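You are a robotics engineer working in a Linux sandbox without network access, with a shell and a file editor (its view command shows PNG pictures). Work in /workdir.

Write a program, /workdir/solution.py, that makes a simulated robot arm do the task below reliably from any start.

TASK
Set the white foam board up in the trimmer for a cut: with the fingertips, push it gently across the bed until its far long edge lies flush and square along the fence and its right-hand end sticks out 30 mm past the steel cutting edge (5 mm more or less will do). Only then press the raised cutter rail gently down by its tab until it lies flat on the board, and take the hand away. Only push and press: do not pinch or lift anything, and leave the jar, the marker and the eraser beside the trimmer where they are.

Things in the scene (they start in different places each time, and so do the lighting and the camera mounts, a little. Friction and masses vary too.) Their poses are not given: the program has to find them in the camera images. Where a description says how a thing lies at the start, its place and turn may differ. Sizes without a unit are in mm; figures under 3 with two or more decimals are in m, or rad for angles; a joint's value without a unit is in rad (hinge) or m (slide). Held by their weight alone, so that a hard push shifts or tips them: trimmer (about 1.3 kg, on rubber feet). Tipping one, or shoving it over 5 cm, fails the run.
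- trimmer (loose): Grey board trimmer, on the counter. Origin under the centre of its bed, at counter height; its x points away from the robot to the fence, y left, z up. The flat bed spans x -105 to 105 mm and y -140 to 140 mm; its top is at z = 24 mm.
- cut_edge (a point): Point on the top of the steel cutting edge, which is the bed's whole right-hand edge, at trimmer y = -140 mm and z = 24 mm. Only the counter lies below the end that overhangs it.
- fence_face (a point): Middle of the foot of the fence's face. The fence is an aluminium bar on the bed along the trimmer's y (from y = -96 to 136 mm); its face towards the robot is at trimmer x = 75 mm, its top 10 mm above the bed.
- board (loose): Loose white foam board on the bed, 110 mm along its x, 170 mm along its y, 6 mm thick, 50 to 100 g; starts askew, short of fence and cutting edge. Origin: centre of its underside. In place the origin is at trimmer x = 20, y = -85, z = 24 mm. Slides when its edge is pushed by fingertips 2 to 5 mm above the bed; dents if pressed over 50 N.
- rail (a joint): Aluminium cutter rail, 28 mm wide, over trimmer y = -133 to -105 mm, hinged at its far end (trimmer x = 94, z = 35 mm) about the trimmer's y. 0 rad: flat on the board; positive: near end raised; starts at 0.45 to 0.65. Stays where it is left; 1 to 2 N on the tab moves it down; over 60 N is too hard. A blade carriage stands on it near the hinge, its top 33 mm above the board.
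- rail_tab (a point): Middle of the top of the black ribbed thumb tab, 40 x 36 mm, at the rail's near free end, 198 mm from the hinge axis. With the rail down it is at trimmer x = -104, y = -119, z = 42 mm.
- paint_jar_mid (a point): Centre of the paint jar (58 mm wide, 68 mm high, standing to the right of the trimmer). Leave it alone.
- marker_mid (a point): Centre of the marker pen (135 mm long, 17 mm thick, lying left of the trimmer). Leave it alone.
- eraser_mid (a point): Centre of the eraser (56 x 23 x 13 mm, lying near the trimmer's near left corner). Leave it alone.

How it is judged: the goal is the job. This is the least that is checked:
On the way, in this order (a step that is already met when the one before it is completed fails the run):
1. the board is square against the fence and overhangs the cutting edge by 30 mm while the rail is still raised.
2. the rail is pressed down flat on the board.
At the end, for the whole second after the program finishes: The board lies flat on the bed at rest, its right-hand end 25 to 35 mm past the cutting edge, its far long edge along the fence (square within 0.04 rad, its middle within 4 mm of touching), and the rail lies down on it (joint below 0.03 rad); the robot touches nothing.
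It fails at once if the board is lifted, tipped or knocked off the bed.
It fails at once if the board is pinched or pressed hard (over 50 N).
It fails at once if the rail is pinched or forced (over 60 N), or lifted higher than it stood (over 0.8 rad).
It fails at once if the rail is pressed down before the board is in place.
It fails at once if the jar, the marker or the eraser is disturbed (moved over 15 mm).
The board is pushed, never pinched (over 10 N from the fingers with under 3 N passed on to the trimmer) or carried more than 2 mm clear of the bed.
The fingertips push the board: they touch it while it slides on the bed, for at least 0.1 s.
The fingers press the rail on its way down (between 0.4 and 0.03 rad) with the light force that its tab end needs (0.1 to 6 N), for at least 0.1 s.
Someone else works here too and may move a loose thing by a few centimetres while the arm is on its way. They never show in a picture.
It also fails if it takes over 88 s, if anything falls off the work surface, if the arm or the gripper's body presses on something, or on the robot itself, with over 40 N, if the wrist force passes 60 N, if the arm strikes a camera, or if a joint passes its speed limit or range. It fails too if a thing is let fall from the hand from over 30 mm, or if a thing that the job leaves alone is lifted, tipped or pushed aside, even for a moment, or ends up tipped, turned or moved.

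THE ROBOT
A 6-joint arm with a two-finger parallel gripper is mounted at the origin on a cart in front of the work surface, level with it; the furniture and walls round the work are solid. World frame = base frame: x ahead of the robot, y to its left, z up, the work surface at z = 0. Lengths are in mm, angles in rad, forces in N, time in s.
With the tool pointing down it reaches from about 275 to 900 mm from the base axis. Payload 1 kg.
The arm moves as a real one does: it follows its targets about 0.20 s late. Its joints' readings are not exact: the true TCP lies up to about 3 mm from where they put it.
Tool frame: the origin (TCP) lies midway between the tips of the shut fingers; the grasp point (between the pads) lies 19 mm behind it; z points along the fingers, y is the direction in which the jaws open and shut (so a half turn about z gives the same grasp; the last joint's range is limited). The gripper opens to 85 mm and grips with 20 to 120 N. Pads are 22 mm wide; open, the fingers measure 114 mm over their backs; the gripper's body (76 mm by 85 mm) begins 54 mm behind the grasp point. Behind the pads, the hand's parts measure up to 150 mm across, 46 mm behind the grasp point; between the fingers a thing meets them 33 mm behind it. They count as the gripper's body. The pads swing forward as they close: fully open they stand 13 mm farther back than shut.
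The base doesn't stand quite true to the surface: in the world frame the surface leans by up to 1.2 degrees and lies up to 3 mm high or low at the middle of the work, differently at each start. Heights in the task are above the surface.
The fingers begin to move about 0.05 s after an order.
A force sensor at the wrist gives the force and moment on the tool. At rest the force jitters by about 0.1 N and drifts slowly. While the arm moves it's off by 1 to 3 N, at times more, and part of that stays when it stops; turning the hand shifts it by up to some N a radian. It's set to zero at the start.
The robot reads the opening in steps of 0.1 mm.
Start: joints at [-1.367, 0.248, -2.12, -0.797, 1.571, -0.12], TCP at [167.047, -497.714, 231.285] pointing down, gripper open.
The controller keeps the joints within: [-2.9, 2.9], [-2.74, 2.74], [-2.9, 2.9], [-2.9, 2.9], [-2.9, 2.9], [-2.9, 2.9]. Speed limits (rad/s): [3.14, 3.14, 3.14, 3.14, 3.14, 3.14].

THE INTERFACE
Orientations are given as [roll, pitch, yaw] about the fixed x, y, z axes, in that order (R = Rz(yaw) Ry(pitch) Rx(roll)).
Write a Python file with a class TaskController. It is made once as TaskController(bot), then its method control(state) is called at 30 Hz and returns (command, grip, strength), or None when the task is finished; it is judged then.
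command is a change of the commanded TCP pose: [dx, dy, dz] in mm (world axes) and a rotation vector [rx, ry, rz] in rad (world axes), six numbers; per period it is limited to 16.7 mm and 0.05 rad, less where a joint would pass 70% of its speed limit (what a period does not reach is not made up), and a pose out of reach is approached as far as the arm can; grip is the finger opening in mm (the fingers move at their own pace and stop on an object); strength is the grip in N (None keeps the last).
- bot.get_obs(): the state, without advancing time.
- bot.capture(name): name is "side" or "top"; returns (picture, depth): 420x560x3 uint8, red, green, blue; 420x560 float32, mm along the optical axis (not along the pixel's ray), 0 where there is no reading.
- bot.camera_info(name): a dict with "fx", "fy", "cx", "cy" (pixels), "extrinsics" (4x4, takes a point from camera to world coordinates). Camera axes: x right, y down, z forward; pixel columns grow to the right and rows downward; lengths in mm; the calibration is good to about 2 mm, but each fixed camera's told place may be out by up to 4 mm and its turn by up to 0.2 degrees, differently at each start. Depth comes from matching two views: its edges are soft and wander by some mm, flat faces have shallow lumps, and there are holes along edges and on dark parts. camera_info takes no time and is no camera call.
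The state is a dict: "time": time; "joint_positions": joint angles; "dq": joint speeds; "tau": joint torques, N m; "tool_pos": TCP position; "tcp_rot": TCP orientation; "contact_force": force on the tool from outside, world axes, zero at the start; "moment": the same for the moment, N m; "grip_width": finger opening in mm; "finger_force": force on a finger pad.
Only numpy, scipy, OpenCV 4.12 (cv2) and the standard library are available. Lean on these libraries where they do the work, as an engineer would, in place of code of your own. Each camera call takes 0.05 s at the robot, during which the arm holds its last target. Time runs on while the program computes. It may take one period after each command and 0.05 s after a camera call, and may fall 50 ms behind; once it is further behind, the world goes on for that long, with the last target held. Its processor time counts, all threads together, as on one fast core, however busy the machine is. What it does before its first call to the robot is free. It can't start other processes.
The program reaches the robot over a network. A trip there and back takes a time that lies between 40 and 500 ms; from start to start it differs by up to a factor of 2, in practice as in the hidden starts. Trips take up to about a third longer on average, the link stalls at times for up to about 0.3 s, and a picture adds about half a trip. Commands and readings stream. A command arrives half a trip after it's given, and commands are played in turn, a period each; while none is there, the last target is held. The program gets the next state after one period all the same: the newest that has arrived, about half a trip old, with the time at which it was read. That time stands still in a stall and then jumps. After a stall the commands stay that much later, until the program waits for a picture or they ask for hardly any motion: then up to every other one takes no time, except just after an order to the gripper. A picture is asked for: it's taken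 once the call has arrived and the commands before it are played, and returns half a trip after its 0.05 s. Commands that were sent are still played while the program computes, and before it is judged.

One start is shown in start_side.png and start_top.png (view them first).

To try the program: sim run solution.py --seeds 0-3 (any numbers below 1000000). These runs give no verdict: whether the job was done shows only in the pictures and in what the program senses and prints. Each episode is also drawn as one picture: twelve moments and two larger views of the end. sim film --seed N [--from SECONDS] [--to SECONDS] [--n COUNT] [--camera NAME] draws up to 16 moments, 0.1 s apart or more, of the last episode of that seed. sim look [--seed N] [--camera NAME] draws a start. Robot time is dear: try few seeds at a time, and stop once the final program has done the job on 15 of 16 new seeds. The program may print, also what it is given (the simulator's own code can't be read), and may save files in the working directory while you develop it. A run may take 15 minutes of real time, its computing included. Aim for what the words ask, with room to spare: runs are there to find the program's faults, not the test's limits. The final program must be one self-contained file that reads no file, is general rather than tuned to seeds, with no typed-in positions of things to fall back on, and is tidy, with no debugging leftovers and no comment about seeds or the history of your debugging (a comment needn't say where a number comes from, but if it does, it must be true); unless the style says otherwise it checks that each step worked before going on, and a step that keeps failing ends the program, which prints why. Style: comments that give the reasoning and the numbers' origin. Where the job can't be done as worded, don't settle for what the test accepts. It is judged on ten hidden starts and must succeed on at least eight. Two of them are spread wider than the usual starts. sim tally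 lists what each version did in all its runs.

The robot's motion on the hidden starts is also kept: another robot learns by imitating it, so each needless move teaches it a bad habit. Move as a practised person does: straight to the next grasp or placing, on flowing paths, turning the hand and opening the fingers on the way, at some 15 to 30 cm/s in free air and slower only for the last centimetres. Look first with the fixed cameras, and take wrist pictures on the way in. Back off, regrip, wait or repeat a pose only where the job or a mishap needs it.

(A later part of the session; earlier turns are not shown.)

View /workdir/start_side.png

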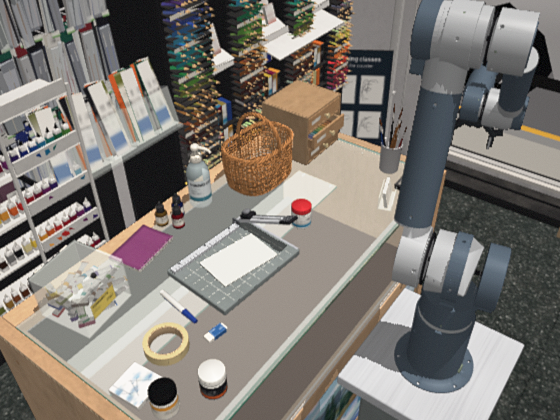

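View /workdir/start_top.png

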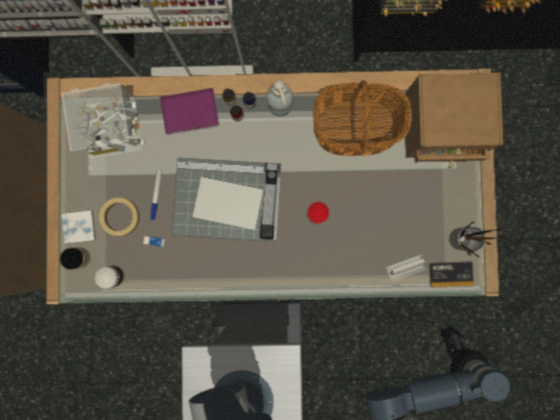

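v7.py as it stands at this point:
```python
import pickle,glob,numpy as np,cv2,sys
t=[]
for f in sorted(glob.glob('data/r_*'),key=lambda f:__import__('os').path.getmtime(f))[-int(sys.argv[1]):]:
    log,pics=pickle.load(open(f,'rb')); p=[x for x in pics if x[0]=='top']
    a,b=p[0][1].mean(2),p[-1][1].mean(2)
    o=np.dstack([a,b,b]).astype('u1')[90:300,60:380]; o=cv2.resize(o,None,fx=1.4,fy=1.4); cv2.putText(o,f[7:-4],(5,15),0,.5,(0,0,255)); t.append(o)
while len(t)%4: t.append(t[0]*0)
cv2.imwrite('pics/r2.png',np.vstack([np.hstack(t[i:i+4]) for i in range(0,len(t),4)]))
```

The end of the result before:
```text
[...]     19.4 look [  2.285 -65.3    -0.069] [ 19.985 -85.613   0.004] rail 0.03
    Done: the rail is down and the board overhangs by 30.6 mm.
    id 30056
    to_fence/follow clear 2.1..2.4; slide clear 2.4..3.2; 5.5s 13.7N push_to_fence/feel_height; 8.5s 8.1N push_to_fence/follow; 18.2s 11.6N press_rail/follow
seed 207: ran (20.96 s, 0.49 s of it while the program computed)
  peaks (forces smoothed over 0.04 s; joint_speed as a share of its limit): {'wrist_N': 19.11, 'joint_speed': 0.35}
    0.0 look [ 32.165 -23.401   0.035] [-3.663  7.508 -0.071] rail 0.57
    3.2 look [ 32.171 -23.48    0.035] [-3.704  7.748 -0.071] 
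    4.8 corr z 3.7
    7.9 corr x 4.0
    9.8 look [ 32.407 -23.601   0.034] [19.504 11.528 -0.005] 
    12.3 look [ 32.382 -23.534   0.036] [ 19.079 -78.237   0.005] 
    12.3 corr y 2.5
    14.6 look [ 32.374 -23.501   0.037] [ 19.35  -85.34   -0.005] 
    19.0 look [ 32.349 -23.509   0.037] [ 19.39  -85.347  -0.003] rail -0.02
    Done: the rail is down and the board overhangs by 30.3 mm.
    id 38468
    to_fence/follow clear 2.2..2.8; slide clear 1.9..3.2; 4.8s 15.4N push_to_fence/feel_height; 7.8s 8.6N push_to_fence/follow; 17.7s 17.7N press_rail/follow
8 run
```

```bash
cd /workdir; sed -n '1,/^class TaskController/p' solution.py; grep "203 drawn" o2.txt; cp $(grep "203 drawn" o2.txt | sed 's/.*picture: //') pics/chk.png
```

View /workdir/pics/chk.png

```text
"""Set the foam board up in the trimmer, then press the cutter rail down on it.

1. Two spread fingertips push the board's near edge until it is square on the fence.
2. The hand turns a quarter turn and pushes the left end along the fence to a 30 mm overhang.
3. The shut fingertips follow the tab's arc until the rail lies on the board.

The top camera gives the board's place *in the trimmer* to about a millimetre, but camera and
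arm may disagree by a centimetre. So the arm is tied to the picture by touch: the bed gives
the height, the fence gives x, and the board's end, seen against the fingertips, gives y.

Units are mm, rad, N and s. The counter frame has z = 0 on the (slightly leaning) counter and
its origin at WORK_MIDDLE. A pose is (x, y, yaw) in a plane; a hand point is (x, y, z, yaw) in
the trimmer's frame, where z is the height of the spread fingertips and yaw 0 has the jaws
opening along the fence.
"""
import cv2
import numpy as np
from scipy.ndimage import map_coordinates
from scipy.optimize import least_squares
from scipy.spatial.transform import Rotation

cv2.setNumThreads(1)  # processor time is charged for all threads together

# ---- Sizes from the task description, in the trimmer's frame
BED_HALF, BED_Z = np.array([105.0, 140.0]), 24.0
BOARD_HALF, BOARD_TOP = np.array([55.0, 85.0]), 30.0
BOARD_GOAL = np.array([20.0, -85.0])
OVERHANG, OVERHANG_TOLERANCE = 30.0, 5.0
FENCE_X, FENCE_Y, FENCE_TOP = 75.0, (-96.0, 136.0), 34.0
FENCE_BACK = 93.0  # not given: measured in the top camera's pictures
HINGE_X, HINGE_Z, RAIL_Y = 94.0, 35.0, -119.0
TAB_RADIUS, TAB_RISE = 198.0, 7.0  # the tab's top is at z = 42, 7 above the hinge axis
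WORK_MIDDLE = np.array([500.0, 0.0, 0.0])  # centre of the searched part of the counter
# How far camera and arm can disagree: 4 (camera's place) + 5 (0.2 degrees at 1.4 m) + 3 (arm).
CAMERA_ERROR = 12.0

# ---- The robot
DT = 1 / 30
# Commands are increments on the start pose of the description. The arm's first readings lie
# some mm and mrad off that pose, so they would make a wrong origin.
START_TCP, START_YAW = np.array([167.047, -497.714, 231.285]), -1.247
SPREAD = 60.0  # opening for pushing: two far-apart tips steer the board, and both fit its 110 end
SHUT_REACH = 5.0  # shut tips reach this much farther than spread ones (measured by touch)
TIP_FACE = 11.0  # from the TCP to the pushing side of the 22 wide pads
PUSH_Z = BED_Z + 2.4  # low in the 2 to 5 given: from about 3 up, the tips' bevels do the pushing
HOP_Z = 62.0  # well above the fence and the board
LEFT_OF_RAIL = -10.0  # least hand y with the jaws along y: 75 half-width + 16 to the tab's side
# Ways out of a contact. The bevelled tips meet the board's top edge at about 45 degrees and the
# arm dips by 2 to 3 mm when it reverses (both measured), so a level retreat would drag the board.
UP, OFF_NEAR_EDGE, OFF_LEFT_END = (0, 0, 1), (-0.6, 0, 0.8), (0, 0.6, 0.8)

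# ---- Speeds. Contacts are stiff (about 10 N/mm, measured) and a stop takes effect some 0.3 s
# late, so every mm/s of a creep into something solid adds about 3 N.
FAST, BRISK, SLIDE, FEEL, CREEP = 280.0, 160.0, 80.0, 45.0, 5.0
ACCELERATION = 600.0
TURN_RATE = 1.3
MAX_STEP, MAX_SPIN = 11.0, 0.047  # per period; the interface's limits are 16.7 and 0.05
YAW_LENGTH = 100.0  # a radian counts as this many mm of path when corners are rounded

# ---- Loads that end a move. Measured: the board slides at 0.1 to 0.2 N, the rail at 1 N (up
# to 2 N by the description), and the trimmer slips at about 7 N.
BOARD_LOAD, BED_LOAD, FENCE_LOAD, BUMP_LOAD, SEAT_LOAD, JAM_LOAD = 0.04, 0.8, 1.3, 3.0, 5.0, 20.0

ATTEMPTS = 4  # a whole attempt takes about 20 s of the 88 allowed


class Setback(Exception):
    """A step did not work; a fresh look and another try may mend it."""


class EndsHidden(Setback):
    """Neither end of the board shows in the picture."""


class DeadEnd(Setback):
    """A setback that pushing and pressing cannot mend."""


# ------------------------------------------------------------------------------ geometry

def rot2(angle):
    c, s = np.cos(angle), np.sin(angle)
    return np.array([[c, -s], [s, c]])


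def to_parent(pose, xy):
    return np.asarray(xy) @ rot2(pose[2]).T + pose[:2]


def to_local(pose, xy):
    return (np.asarray(xy) - pose[:2]) @ rot2(pose[2])


def plan_path(start, legs):
    """Hand points, one per period, along legs of (end point, top speed, corner size).

    Corners are rounded into parabolas; the speed keeps to ACCELERATION along and across the
    path and to TURN_RATE, from rest to rest.
    """
    scale = np.array([1, 1, 1, YAW_LENGTH])
    corners = np.array([start] + [leg[0] for leg in legs], float) * scale
    spans = np.diff(corners, axis=0)
    lengths = np.linalg.norm(spans, axis=1) + 1e-9
    points, limits = [corners[:1]], [[0.0]]

    def add_curve(control, end, speed):
        begin = points[-1][-1]
        length = np.linalg.norm(control - begin) + np.linalg.norm(end - control)
        if length > 0.01:
            t = np.linspace(0, 1, int(length / 0.25) + 4)[1:, None]
            points.append((1 - t) ** 2 * begin + 2 * t * (1 - t) * control + t ** 2 * end)
            limits.append(np.full(len(t), speed))

    for i, (_, speed, size) in enumerate(legs):
        corner, last = corners[i + 1], i == len(legs) - 1
        entry = corner if last else corner - spans[i] * min(size / lengths[i], 0.5 if i else 1.0)
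        add_curve((points[-1][-1] + entry) / 2, entry, speed)
        if not last:
            leave = corner + spans[i + 1] * min(size / lengths[i + 1], 0.5)
            add_curve(corner, leave, max(speed, legs[i + 1][1]))
    if len(points) == 1:
        return corners[-1:] / scale

    points, limit = np.vstack(points), np.concatenate(limits)
    steps = np.linalg.norm(np.diff(points, axis=0), axis=1) + 1e-9
    s = np.r_[0, np.cumsum(steps)]
    tangent = np.gradient(points, s, axis=0)
    bend = np.linalg.norm(np.gradient(tangent, s, axis=0), axis=1)
    limit = np.minimum(limit, np.sqrt(ACCELERATION / (bend + 1e-9)))
    limit = np.minimum(limit, TURN_RATE * YAW_LENGTH / (abs(tangent[:, 3]) + 1e-9))
    limit[-1] = 0
    # The square of the speed may change by at most 2 a ds, forwards and backwards.
    gain = 2 * ACCELERATION * s
    square = np.minimum(np.minimum.accumulate(limit ** 2 - gain) + gain,
                        np.minimum.accumulate((limit ** 2 + gain)[::-1])[::-1] - gain)
    speed = np.sqrt(np.maximum(square, 0))
    times = np.r_[0, np.cumsum(2 * steps / (speed[1:] + speed[:-1]))]
    ticks = np.arange(DT, times[-1] + DT, DT)
    return np.column_stack([np.interp(ticks, times, axis) for axis in points.T]) / scale


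# ---------------------------------------------------------------------------- perception

class View:
    """One picture with its depth, tied to the counter frame.

    Depth reads up to 10 mm high or low, so it only gives the counter's lean, heights above the
    counter and what is hidden. Exact places come from edges in the picture.
    """

    def __init__(self, picture, depth, info, lean=None):
        self.gray = picture.astype(np.float32).mean(axis=2)
        lens = np.array([[info["fx"], 0, info["cx"]], [0, info["fy"], info["cy"]], [0, 0, 1]])
        extrinsics = np.asarray(info["extrinsics"])
        turn, eye = extrinsics[:3, :3], extrinsics[:3, 3] - WORK_MIDDLE
        depth = cv2.medianBlur(depth, 3)  # fills single-pixel holes
        v, u = np.indices(depth.shape, dtype=np.float32)
        rays = np.dstack([u, v, np.ones_like(u)]) @ np.float32(turn @ np.linalg.inv(lens)).T
        self.points = rays * depth[..., None] + np.float32(eye)

        slope_x, slope_y, level = self._fit_counter(self.points[::2, ::2].reshape(-1, 3))
        self.lean = Rotation.from_rotvec([slope_y, -slope_x, 0]) if lean is None else lean
        self.height = self.points @ np.float32([-slope_x, -slope_y, 1]) - np.float32(level)
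        self.height[depth == 0] = np.nan
        self.projection = lens @ turn.T @ np.c_[self.lean.as_matrix(), -eye]

        # Masks are grown because depth edges wander. The raised rail hides parts of the board,
        # but only the arm (over 110, higher than the blade carriage) can hide the fence.
        self.hides_board = cv2.dilate(np.uint8(~(self.height < 50)), np.ones((5, 5), np.uint8))
        self.hides_fence = cv2.dilate(np.uint8(self.height > 110), np.ones((9, 9), np.uint8))

    @staticmethod
    def _fit_counter(points):
        """Plane through the lowest large level of the work area, in ever narrower bands."""
        points = points[(abs(points) < [220, 450, 40]).all(axis=1)]
        terms, z = np.c_[points[:, :2], np.ones(len(points))], points[:, 2]
        plane = np.array([0, 0, np.percentile(z, 35)])
        for band in (15, 10, 8, 8, 8):
            near = abs(z - terms @ plane) < band
            plane = np.linalg.lstsq(terms[near], z[near], rcond=None)[0]
        return plane

    def flatten(self, image, pose, z, half, cell):
        """The image as a map of the level z round `pose`: rows along its x, columns along y."""
        frame = np.zeros((4, 3))
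        frame[:2, :2], frame[:, 2] = rot2(pose[2]), [pose[0], pose[1], z, 1]
        cells = np.array([[0, cell, -half[0]], [cell, 0, -half[1]], [0, 0, 1]])
        size = (int(2 * half[1] / cell) + 1, int(2 * half[0] / cell) + 1)
        return cv2.warpPerspective(image, self.projection @ frame @ cells, size,
                                   flags=cv2.INTER_LINEAR | cv2.WARP_INVERSE_MAP)

    def sample(self, image, xy, z):
        """The image's values at points of the level z."""
        q = xy @ self.projection[:, :2].T + self.projection[:, 2:] @ [z, 1]
        return map_coordinates(image, [q[..., 1] / q[..., 2], q[..., 0] / q[..., 2]],
                               order=1, mode="nearest")


def box_sum(image, rows, columns):
    return cv2.boxFilter(image, -1, (columns, rows), normalize=False,
                         borderType=cv2.BORDER_CONSTANT)


def best_pose(score_map, centre, yaws, half, cell):
    """The highest cell of score_map(frame) over all yaws, as a pose."""
    found = []
    for yaw in yaws:
        frame = np.r_[centre, yaw]
        _, score, _, (column, row) = cv2.minMaxLoc(score_map(frame))
        found.append((score, np.r_[to_parent(frame, np.array([row, column]) * cell - half), yaw]))
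    return max(found, key=lambda item: item[0])[1]


def search_trimmer(view):
    """Rough pose: a bed-sized raised rectangle with a 20 mm rim of bare counter round it.

    Bare counter inside the rectangle weighs heavily against it, while something raised in the
    rim does not: that may be the overhanging board.
    """
    half, cell = np.array([300.0, 380.0]), 4.0
    bare = np.float32(view.height < 10)
    raised = np.float32((view.height > 14) & (view.height < 48))
    rows, columns = 2 * (BED_HALF // cell).astype(int) + 1
    layers = np.dstack([raised - 4 * bare, bare])

    def score_map(frame):
        inner, outer = cv2.split(view.flatten(layers, frame, BED_Z, half, cell))
        return box_sum(inner, rows, columns) + box_sum(outer, rows + 10, columns + 10)

    yaw = best_pose(score_map, (0, 0), np.linspace(-0.72, 0.72, 25), half, cell)[2]
    return best_pose(score_map, (0, 0), yaw + np.linspace(-0.045, 0.045, 7), half, cell)


def search_board(view, trimmer):
    """Rough pose: a board-sized outline that is lighter inside, with white filling it.

    The outline is scored on log brightness, which a shadow only shifts, and each step is capped
    so that a faint true edge counts as much as a strong false one.
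    """
    half, cell, cap = np.array([170.0, 230.0]), 2.5, 0.08
    shade = np.where(view.hides_board, np.float32("nan"), np.log(view.gray + 5))
    # The board covers about a third of the bed.
    grey, white = np.nanpercentile(view.flatten(shade, trimmer, BED_Z, BED_HALF, cell), [35, 92])
    whiteness = np.nan_to_num(np.clip(2 * (shade - grey) / (white - grey) - 1, -1, 1))
    nx, ny = (BOARD_HALF / cell).astype(int)
    grid = np.dstack(np.meshgrid(*(np.arange(-h, h + 1, cell) for h in half), indexing="ij"))

    def score_map(frame):
        fill = view.flatten(np.float32(whiteness), frame, BOARD_TOP, half, cell)
        score = cv2.blur(fill, (2 * ny - 1, 2 * nx - 1)) * float(cap * (nx + ny))
        flat = view.flatten(shade, frame, BOARD_TOP, half, cell)
        for axis, n, side in ((0, nx, (1, 2 * ny - 1)), (1, ny, (2 * nx - 1, 1))):
            step = np.roll(flat, -1, axis) - np.roll(flat, 1, axis)
            step[np.isnan(step)] = 0
            edge = box_sum(np.clip(step, -cap, cap), *side)
            score += np.roll(edge, n, axis) - np.roll(edge, -n, axis)
        # The board's centre is over the bed, and the fence stops it at the goal's x.
        centre = grid @ rot2(frame[2] - trimmer[2]).T
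        score[(centre[..., 0] > BOARD_GOAL[0] + 6) | (abs(centre) > BED_HALF).any(axis=2)] = -1e3
        return score

    return best_pose(score_map, trimmer[:2], trimmer[2] + np.linspace(-0.6, 0.6, 31), half, cell)


def outline_marks(x_range, y_range):
    """Rows of (x, y, outward normal) every 2 mm round a rectangle, clear of its blurred corners."""
    xs, ys = (np.arange(low + 4, high - 3.9, 2.0) for low, high in (x_range, y_range))
    return np.array([(x, y, n, 0) for x, n in zip(x_range, (-1, 1)) for y in ys]
                    + [(x, y, 0, n) for y, n in zip(y_range, (-1, 1)) for x in xs])


# The fence fixes the trimmer: the bed's own outline is blurred by its bevel and side faces.
FENCE_MARKS = outline_marks((FENCE_X, FENCE_BACK), FENCE_Y)
BOARD_MARKS = outline_marks(*np.outer(BOARD_HALF, [-1, 1]))


def find_edges(view, pose, marks, reach, z, hidden):
    """The marks that have a light-to-dark edge within `reach`, and where those edges are."""
    offsets = np.arange(-reach - 2, reach + 2.1, 0.5)
    normals = marks[:, 2:] @ rot2(pose[2]).T
    base = to_parent(pose, marks[:, :2])
    profile = view.sample(view.gray, base[:, None] + normals[:, None] * offsets[:, None], z)
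    drop = profile[:, :-8] - profile[:, 8:]  # fall in brightness over 4 mm, outwards
    peak, contrast = drop.argmax(axis=1), drop.max(axis=1)
    # The edge is the centroid of the top of the strongest fall.
    weight = np.clip(drop - 0.6 * contrast[:, None], 1e-6, None)
    weight *= abs(np.arange(drop.shape[1]) - peak[:, None]) <= 6
    edges = base + normals * (weight @ offsets[4:-4] / weight.sum(axis=1))[:, None]
    # It must stay dark beyond, unlike a screw or the thin seam between board and fence.
    lasting = (view.sample(view.gray, edges - 3 * normals, z)
               - view.sample(view.gray, edges + 5 * normals, z))
    good = ((np.minimum(contrast, lasting) > 5)  # pixel noise is about 1
            & (peak > 0) & (peak < drop.shape[1] - 1)
            & (view.sample(hidden, edges - 2 * normals, z) == 0)
            & (view.sample(hidden, edges + 2 * normals, z) == 0))
    return marks[good], edges[good]


def fit_outline(view, pose, passes, z, hidden):
    """Fit a light rectangle at height z to the picture, in passes of (marks, reach).

    Returns the pose and how many marks on the long sides and on the ends agree with it.
    """
    for marks, reach in passes:
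        used, edges = find_edges(view, pose, marks, reach, z, hidden)

        def misfit(trial, prior=pose):
            gaps = ((to_local(trial, edges) - used[:, :2]) * used[:, 2:]).sum(axis=1)
            return np.r_[gaps, (trial - prior) * [0.1, 0.1, 10]]  # holds what is not in sight

        fit = least_squares(misfit, pose, loss="cauchy", x_scale=[1, 1, 0.01], ftol=1e-4)
        pose = fit.x
    sides, ends = abs(used[abs(fit.fun[:-3]) < 2, 2:]).sum(axis=0)
    return pose, sides, ends


def find_trimmer(view, last=None, marks=None):
    """The trimmer's pose on the counter, and the fence's marks as they appear in this place.

    Light and shade shift each edge by up to 1 mm. While the trimmer stays near its `last` pose,
    fitting the marks as they first appeared cancels that, whichever of them are hidden.
    """
    def fit(start, passes, least_ends=4):
        """The pose, if 100 mm of the fence's sides and most of one of its ends support it."""
        pose, sides, ends = fit_outline(view, start, passes, FENCE_TOP, view.hides_fence)
        return pose if sides >= 50 and ends >= least_ends else None

    rough = search_trimmer(view)  # good to about 6 mm and 0.03 rad
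    stayed = last is not None and (abs(rough - last) < [10, 10, 0.07]).all()
    if stayed and (pose := fit(last, [(marks, 4)] * 2)) is not None:
        return pose, marks
    # The wide pass leaves out the fence's back, which it would confuse with the bed's far edge.
    pose = fit(rough, [(FENCE_MARKS[FENCE_MARKS[:, 2] < 1], 9)] + [(FENCE_MARKS, 4)] * 2)
    if pose is None:
        if stayed and (pose := fit(last, [(marks, 4)] * 2, least_ends=0)) is not None:
            return pose, marks  # both ends are hidden, so y stays as it was
        raise Setback("the trimmer's fence is not in sight")
    seen, edges = find_edges(view, pose, FENCE_MARKS, 4, FENCE_TOP, view.hides_fence)
    unseen = FENCE_MARKS[~(FENCE_MARKS[:, None] == seen).all(axis=2).any(axis=1)]
    return pose, np.r_[np.c_[to_local(pose, edges), seen[:, 2:]], unseen]


def find_board(view, trimmer):
    """The board's pose in the trimmer's frame."""
    rough = search_board(view, trimmer)
    # Next to the equally light fence the board shows no true edge; beyond the bed it does.
    x, y = to_local(trimmer, to_parent(rough, BOARD_MARKS[:, :2])).T
    marks = BOARD_MARKS[(x < FENCE_X - 7) | (y < -BED_HALF[1] - 4)]
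    pose, sides, ends = fit_outline(view, rough, [(marks, 6), (marks, 4), (marks, 4)], BOARD_TOP,
                                    view.hides_board)
    if ends < 12:  # marks are 2 mm apart
        raise EndsHidden("the board's ends are not in sight")
    if sides < 8 or sides + ends < 40:
        raise Setback("too little of the board's edges is in sight")
    return np.r_[to_local(trimmer, pose[:2]), pose[2] - trimmer[2]]


def find_rail_angle(view, trimmer):
    """Median angle of the depth points on the rail's middle, between carriage and tab."""
    low = (view.height > 30) & (view.height < 190)
    x, y = to_local(trimmer, view.lean.apply(view.points[low], inverse=True)[:, :2]).T
    on_rail = (abs(y - RAIL_Y) < 7) & (x > -50) & (x < 15)
    if on_rail.sum() < 15:
        raise Setback("the rail is not in sight")
    out, up = HINGE_X - x[on_rail], view.height[low][on_rail] - HINGE_Z
    # The rail's top is as far above the hinge axis as its underside (z = 30) is below it.
    return np.median(np.arctan2(up, out) - (HINGE_Z - BOARD_TOP) / np.hypot(up, out))


def tab_point(angle):
    """The hand point that puts the shut fingertips on the tab with the rail at this angle."""
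    out, up = rot2(angle) @ [TAB_RADIUS, TAB_RISE]
    return np.array([HINGE_X - out, RAIL_Y, HINGE_Z + up + SHUT_REACH, np.pi / 2])


# ------------------------------------------------------------------------------- control

class TaskController:
seed 203 drawn, picture: /workdir/pics/film_60_203.png
```

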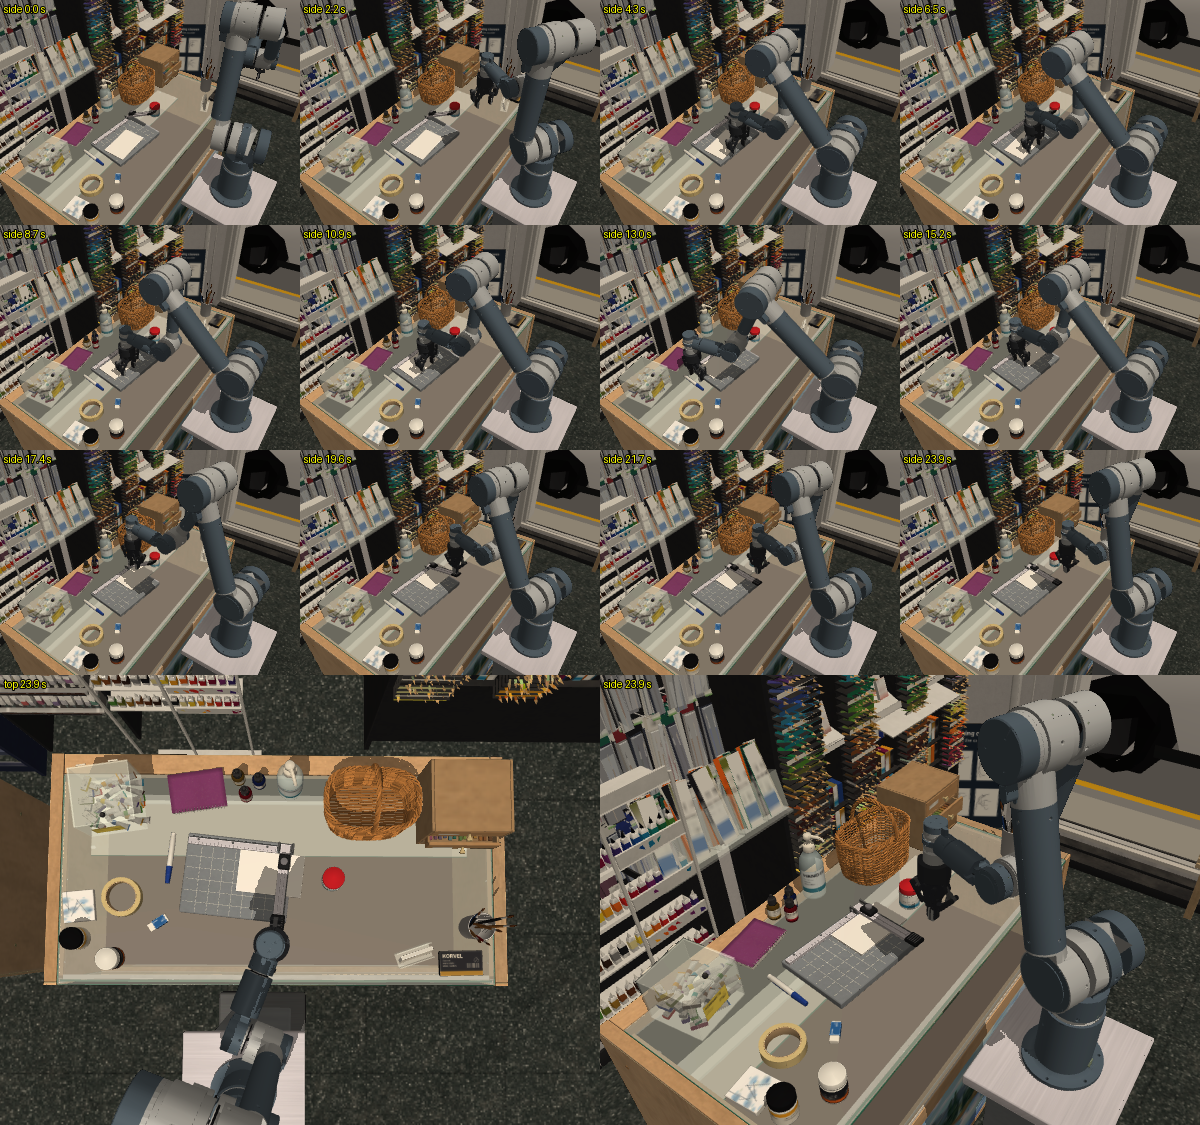

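```bash
cd /workdir; sim run solution.py --seeds 300-307 > o3.txt; grep -v "drawn\|  printed" o3.txt; python3 - <<'E'
import re,cv2,numpy as np
t=[cv2.imread(p) for p in re.findall(r'picture: (\S+)',open('o3.txt').read())]
t=[cv2.resize(x[750:1020,60:460],None,fx=1.2,fy=1.2) for x in t]
cv2.imwrite('pics/chk.png',np.vstack([np.hstack(t[:4]),np.hstack(t[4:])]))
E
python3 v7.py 8; sim tally | tail -25
```

View /workdir/pics/chk.png

View /workdir/pics/r2.png

```text
seed 300: ran (21.99 s, 0.48 s of it while the program computed)
  peaks (forces smoothed over 0.04 s; joint_speed as a share of its limit): {'wrist_N': 17.28, 'joint_speed': 0.39}
    Done: the rail is down and the board overhangs by 30.3 mm.
seed 301: ran (21.83 s, 0.46 s of it while the program computed)
  peaks (forces smoothed over 0.04 s; joint_speed as a share of its limit): {'wrist_N': 19.89, 'joint_speed': 0.35}
    Done: the rail is down and the board overhangs by 30.5 mm.
seed 302: ran (19.69 s, 0.48 s of it while the program computed)
  peaks (forces smoothed over 0.04 s; joint_speed as a share of its limit): {'wrist_N': 13.28, 'joint_speed': 0.42}
    Done: the rail is down and the board overhangs by 29.9 mm.
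seed 303: ran (19.83 s, 0.5 s of it while the program computed)
  peaks (forces smoothed over 0.04 s; joint_speed as a share of its limit): {'wrist_N': 18.37, 'joint_speed': 0.35}
    Done: the rail is down and the board overhangs by 30.7 mm.
seed 304: ran (21.61 s, 0.44 s of it while the program computed)
  peaks (forces smoothed over 0.04 s; joint_speed as a share of its limit): {'wrist_N': 29.76, 'joint_speed': 0.36}
    Done: the rail is down and the board overhangs by 29.4 mm.
seed 305: ran (21.33 s, 0.42 s of it while the program computed)
  peaks (forces smoothed over 0.04 s; joint_speed as a share of its limit): {'wrist_N': 19.12, 'joint_speed': 0.35}
    Done: the rail is down and the board overhangs by 30.3 mm.
seed 306: ran (19.84 s, 0.47 s of it while the program computed)
  peaks (forces smoothed over 0.04 s; joint_speed as a share of its limit): {'wrist_N': 17.76, 'joint_speed': 0.34}
    Done: the rail is down and the board overhangs by 30.2 mm.
seed 307: ran (20.07 s, 0.47 s of it while the program computed)
  peaks (forces smoothed over 0.04 s; joint_speed as a share of its limit): {'wrist_N': 16.63, 'joint_speed': 0.35}
    Done: the rail is down and the board overhangs by 30.0 mm.
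8 run
versions 1-4: 23 runs
version 5, dev.py: 4 runs, on seeds 0-3; peak wrist force 20 N, highest fall 0 mm, largest shift of a thing to be left alone 0 mm
version 6, dev.py: 8 runs, on seeds 4-11; peak wrist force 21 N, highest fall 0 mm, largest shift of a thing to be left alone 0 mm
version 7, fa.py: 1 runs, on seeds 12; peak wrist force 13 N, highest fall 0 mm, largest shift of a thing to be left alone 0 mm
version 8, fb.py: 1 runs, on seeds 13; peak wrist force 14 N, highest fall 0 mm, largest shift of a thing to be left alone 0 mm
version 9, fc.py: 1 runs, on seeds 14; peak wrist force 18 N, highest fall 0 mm, largest shift of a thing to be left alone 0 mm
version 10, fd.py: 1 runs, on seeds 15; peak wrist force 15 N, highest fall 0 mm, largest shift of a thing to be left alone 0 mm
version 11, dev.py: 2 runs, on seeds 13-14; peak wrist force 18 N, highest fall 0 mm, largest shift of a thing to be left alone 0 mm
version 12, fd.py: 1 runs, on seeds 15; peak wrist force 15 N, highest fall 0 mm, largest shift of a thing to be left alone 0 mm
version 13, fd.py: 1 runs, on seeds 15; peak wrist force 15 N, highest fall 0 mm, largest shift of a thing to be left alone 0 mm
version 14, dev.py: 8 runs, on seeds 100-107; peak wrist force 23 N, highest fall 0 mm, largest shift of a thing to be left alone 0 mm
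version 15, dev.py: 9 runs, on seeds 103,200-207; peak wrist force 23 N, highest fall 0 mm, largest shift of a thing to be left alone 0 mm
version 16, solution.py as it stands: 8 runs, on seeds 300-307; peak wrist force 30 N, highest fall 0 mm, largest shift of a thing to be left alone 0 mm
```

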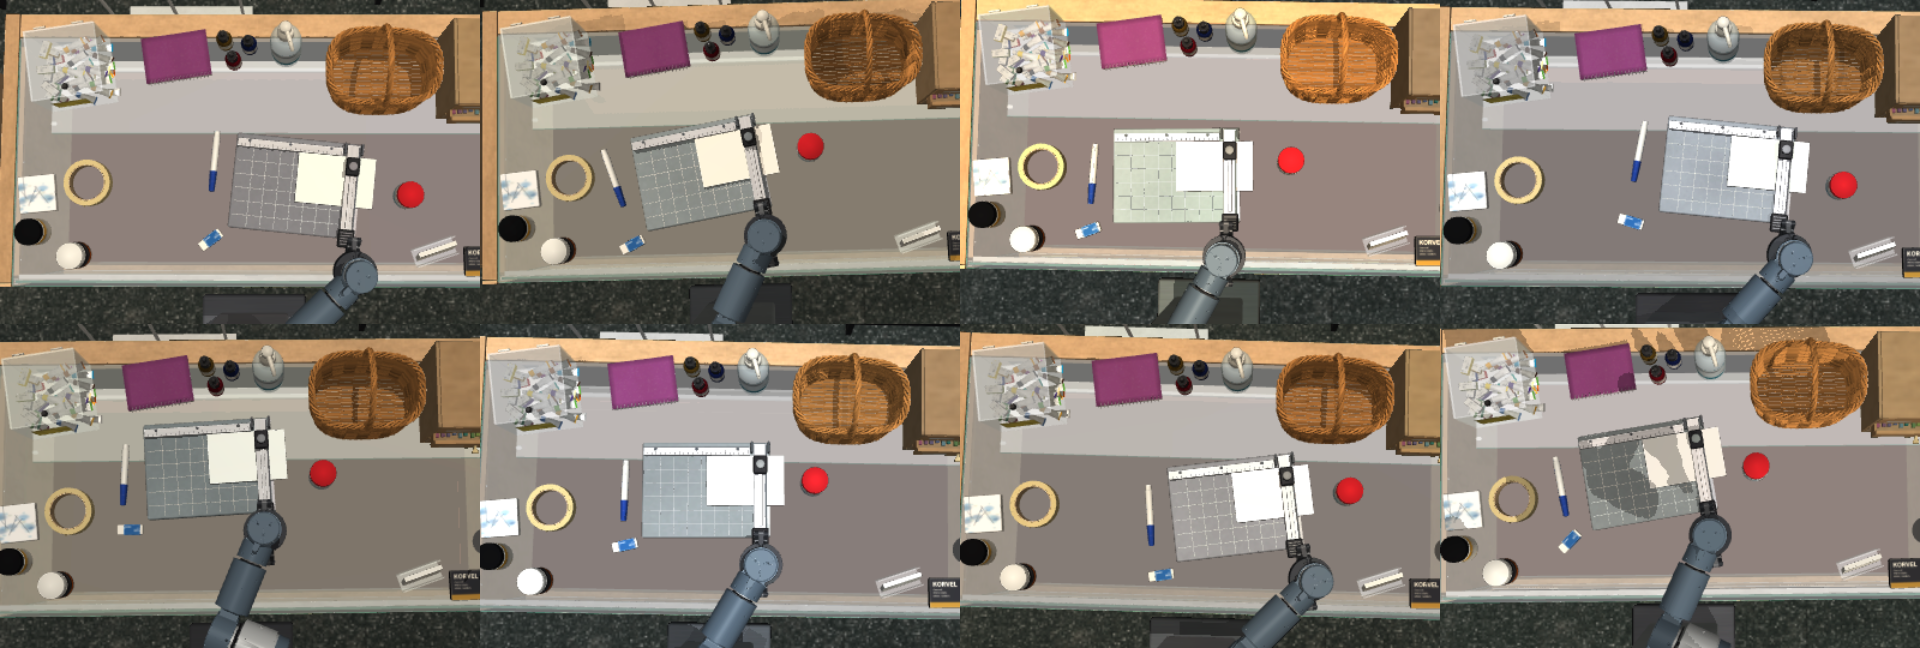

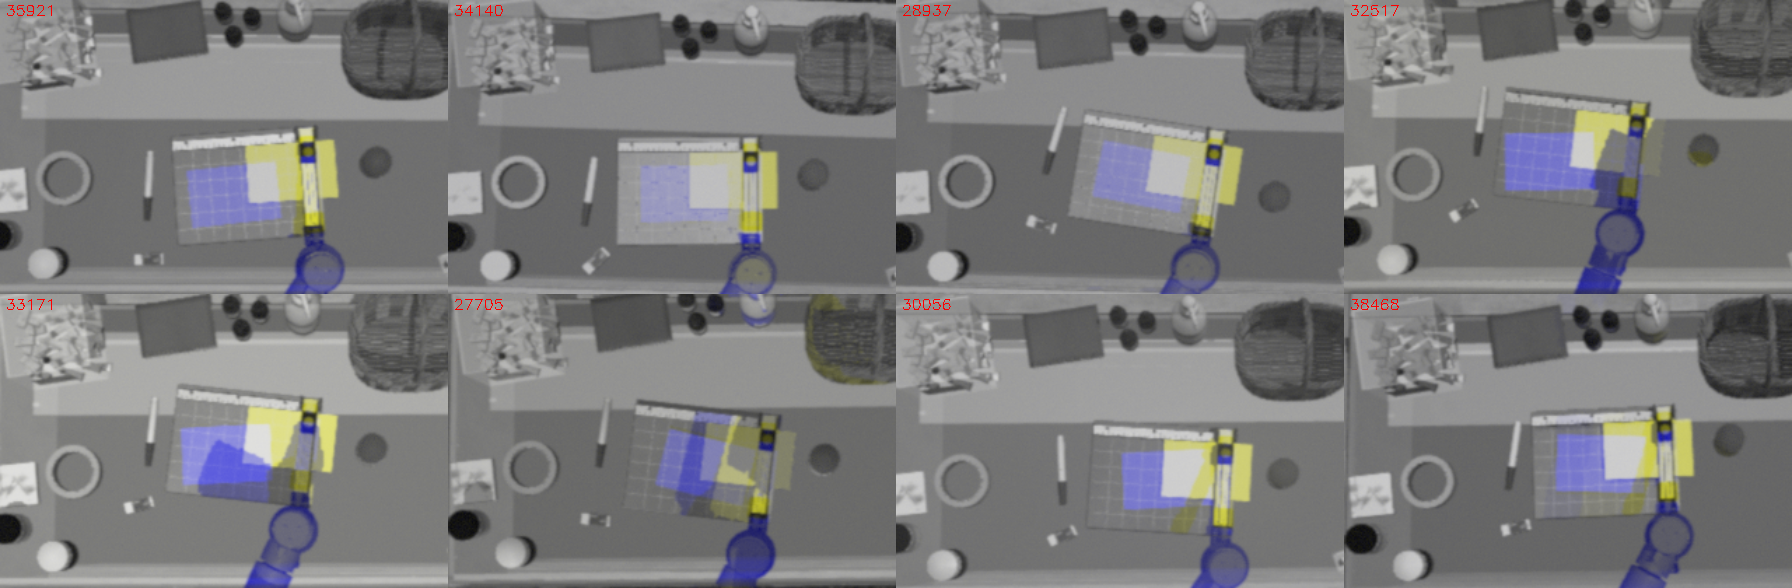

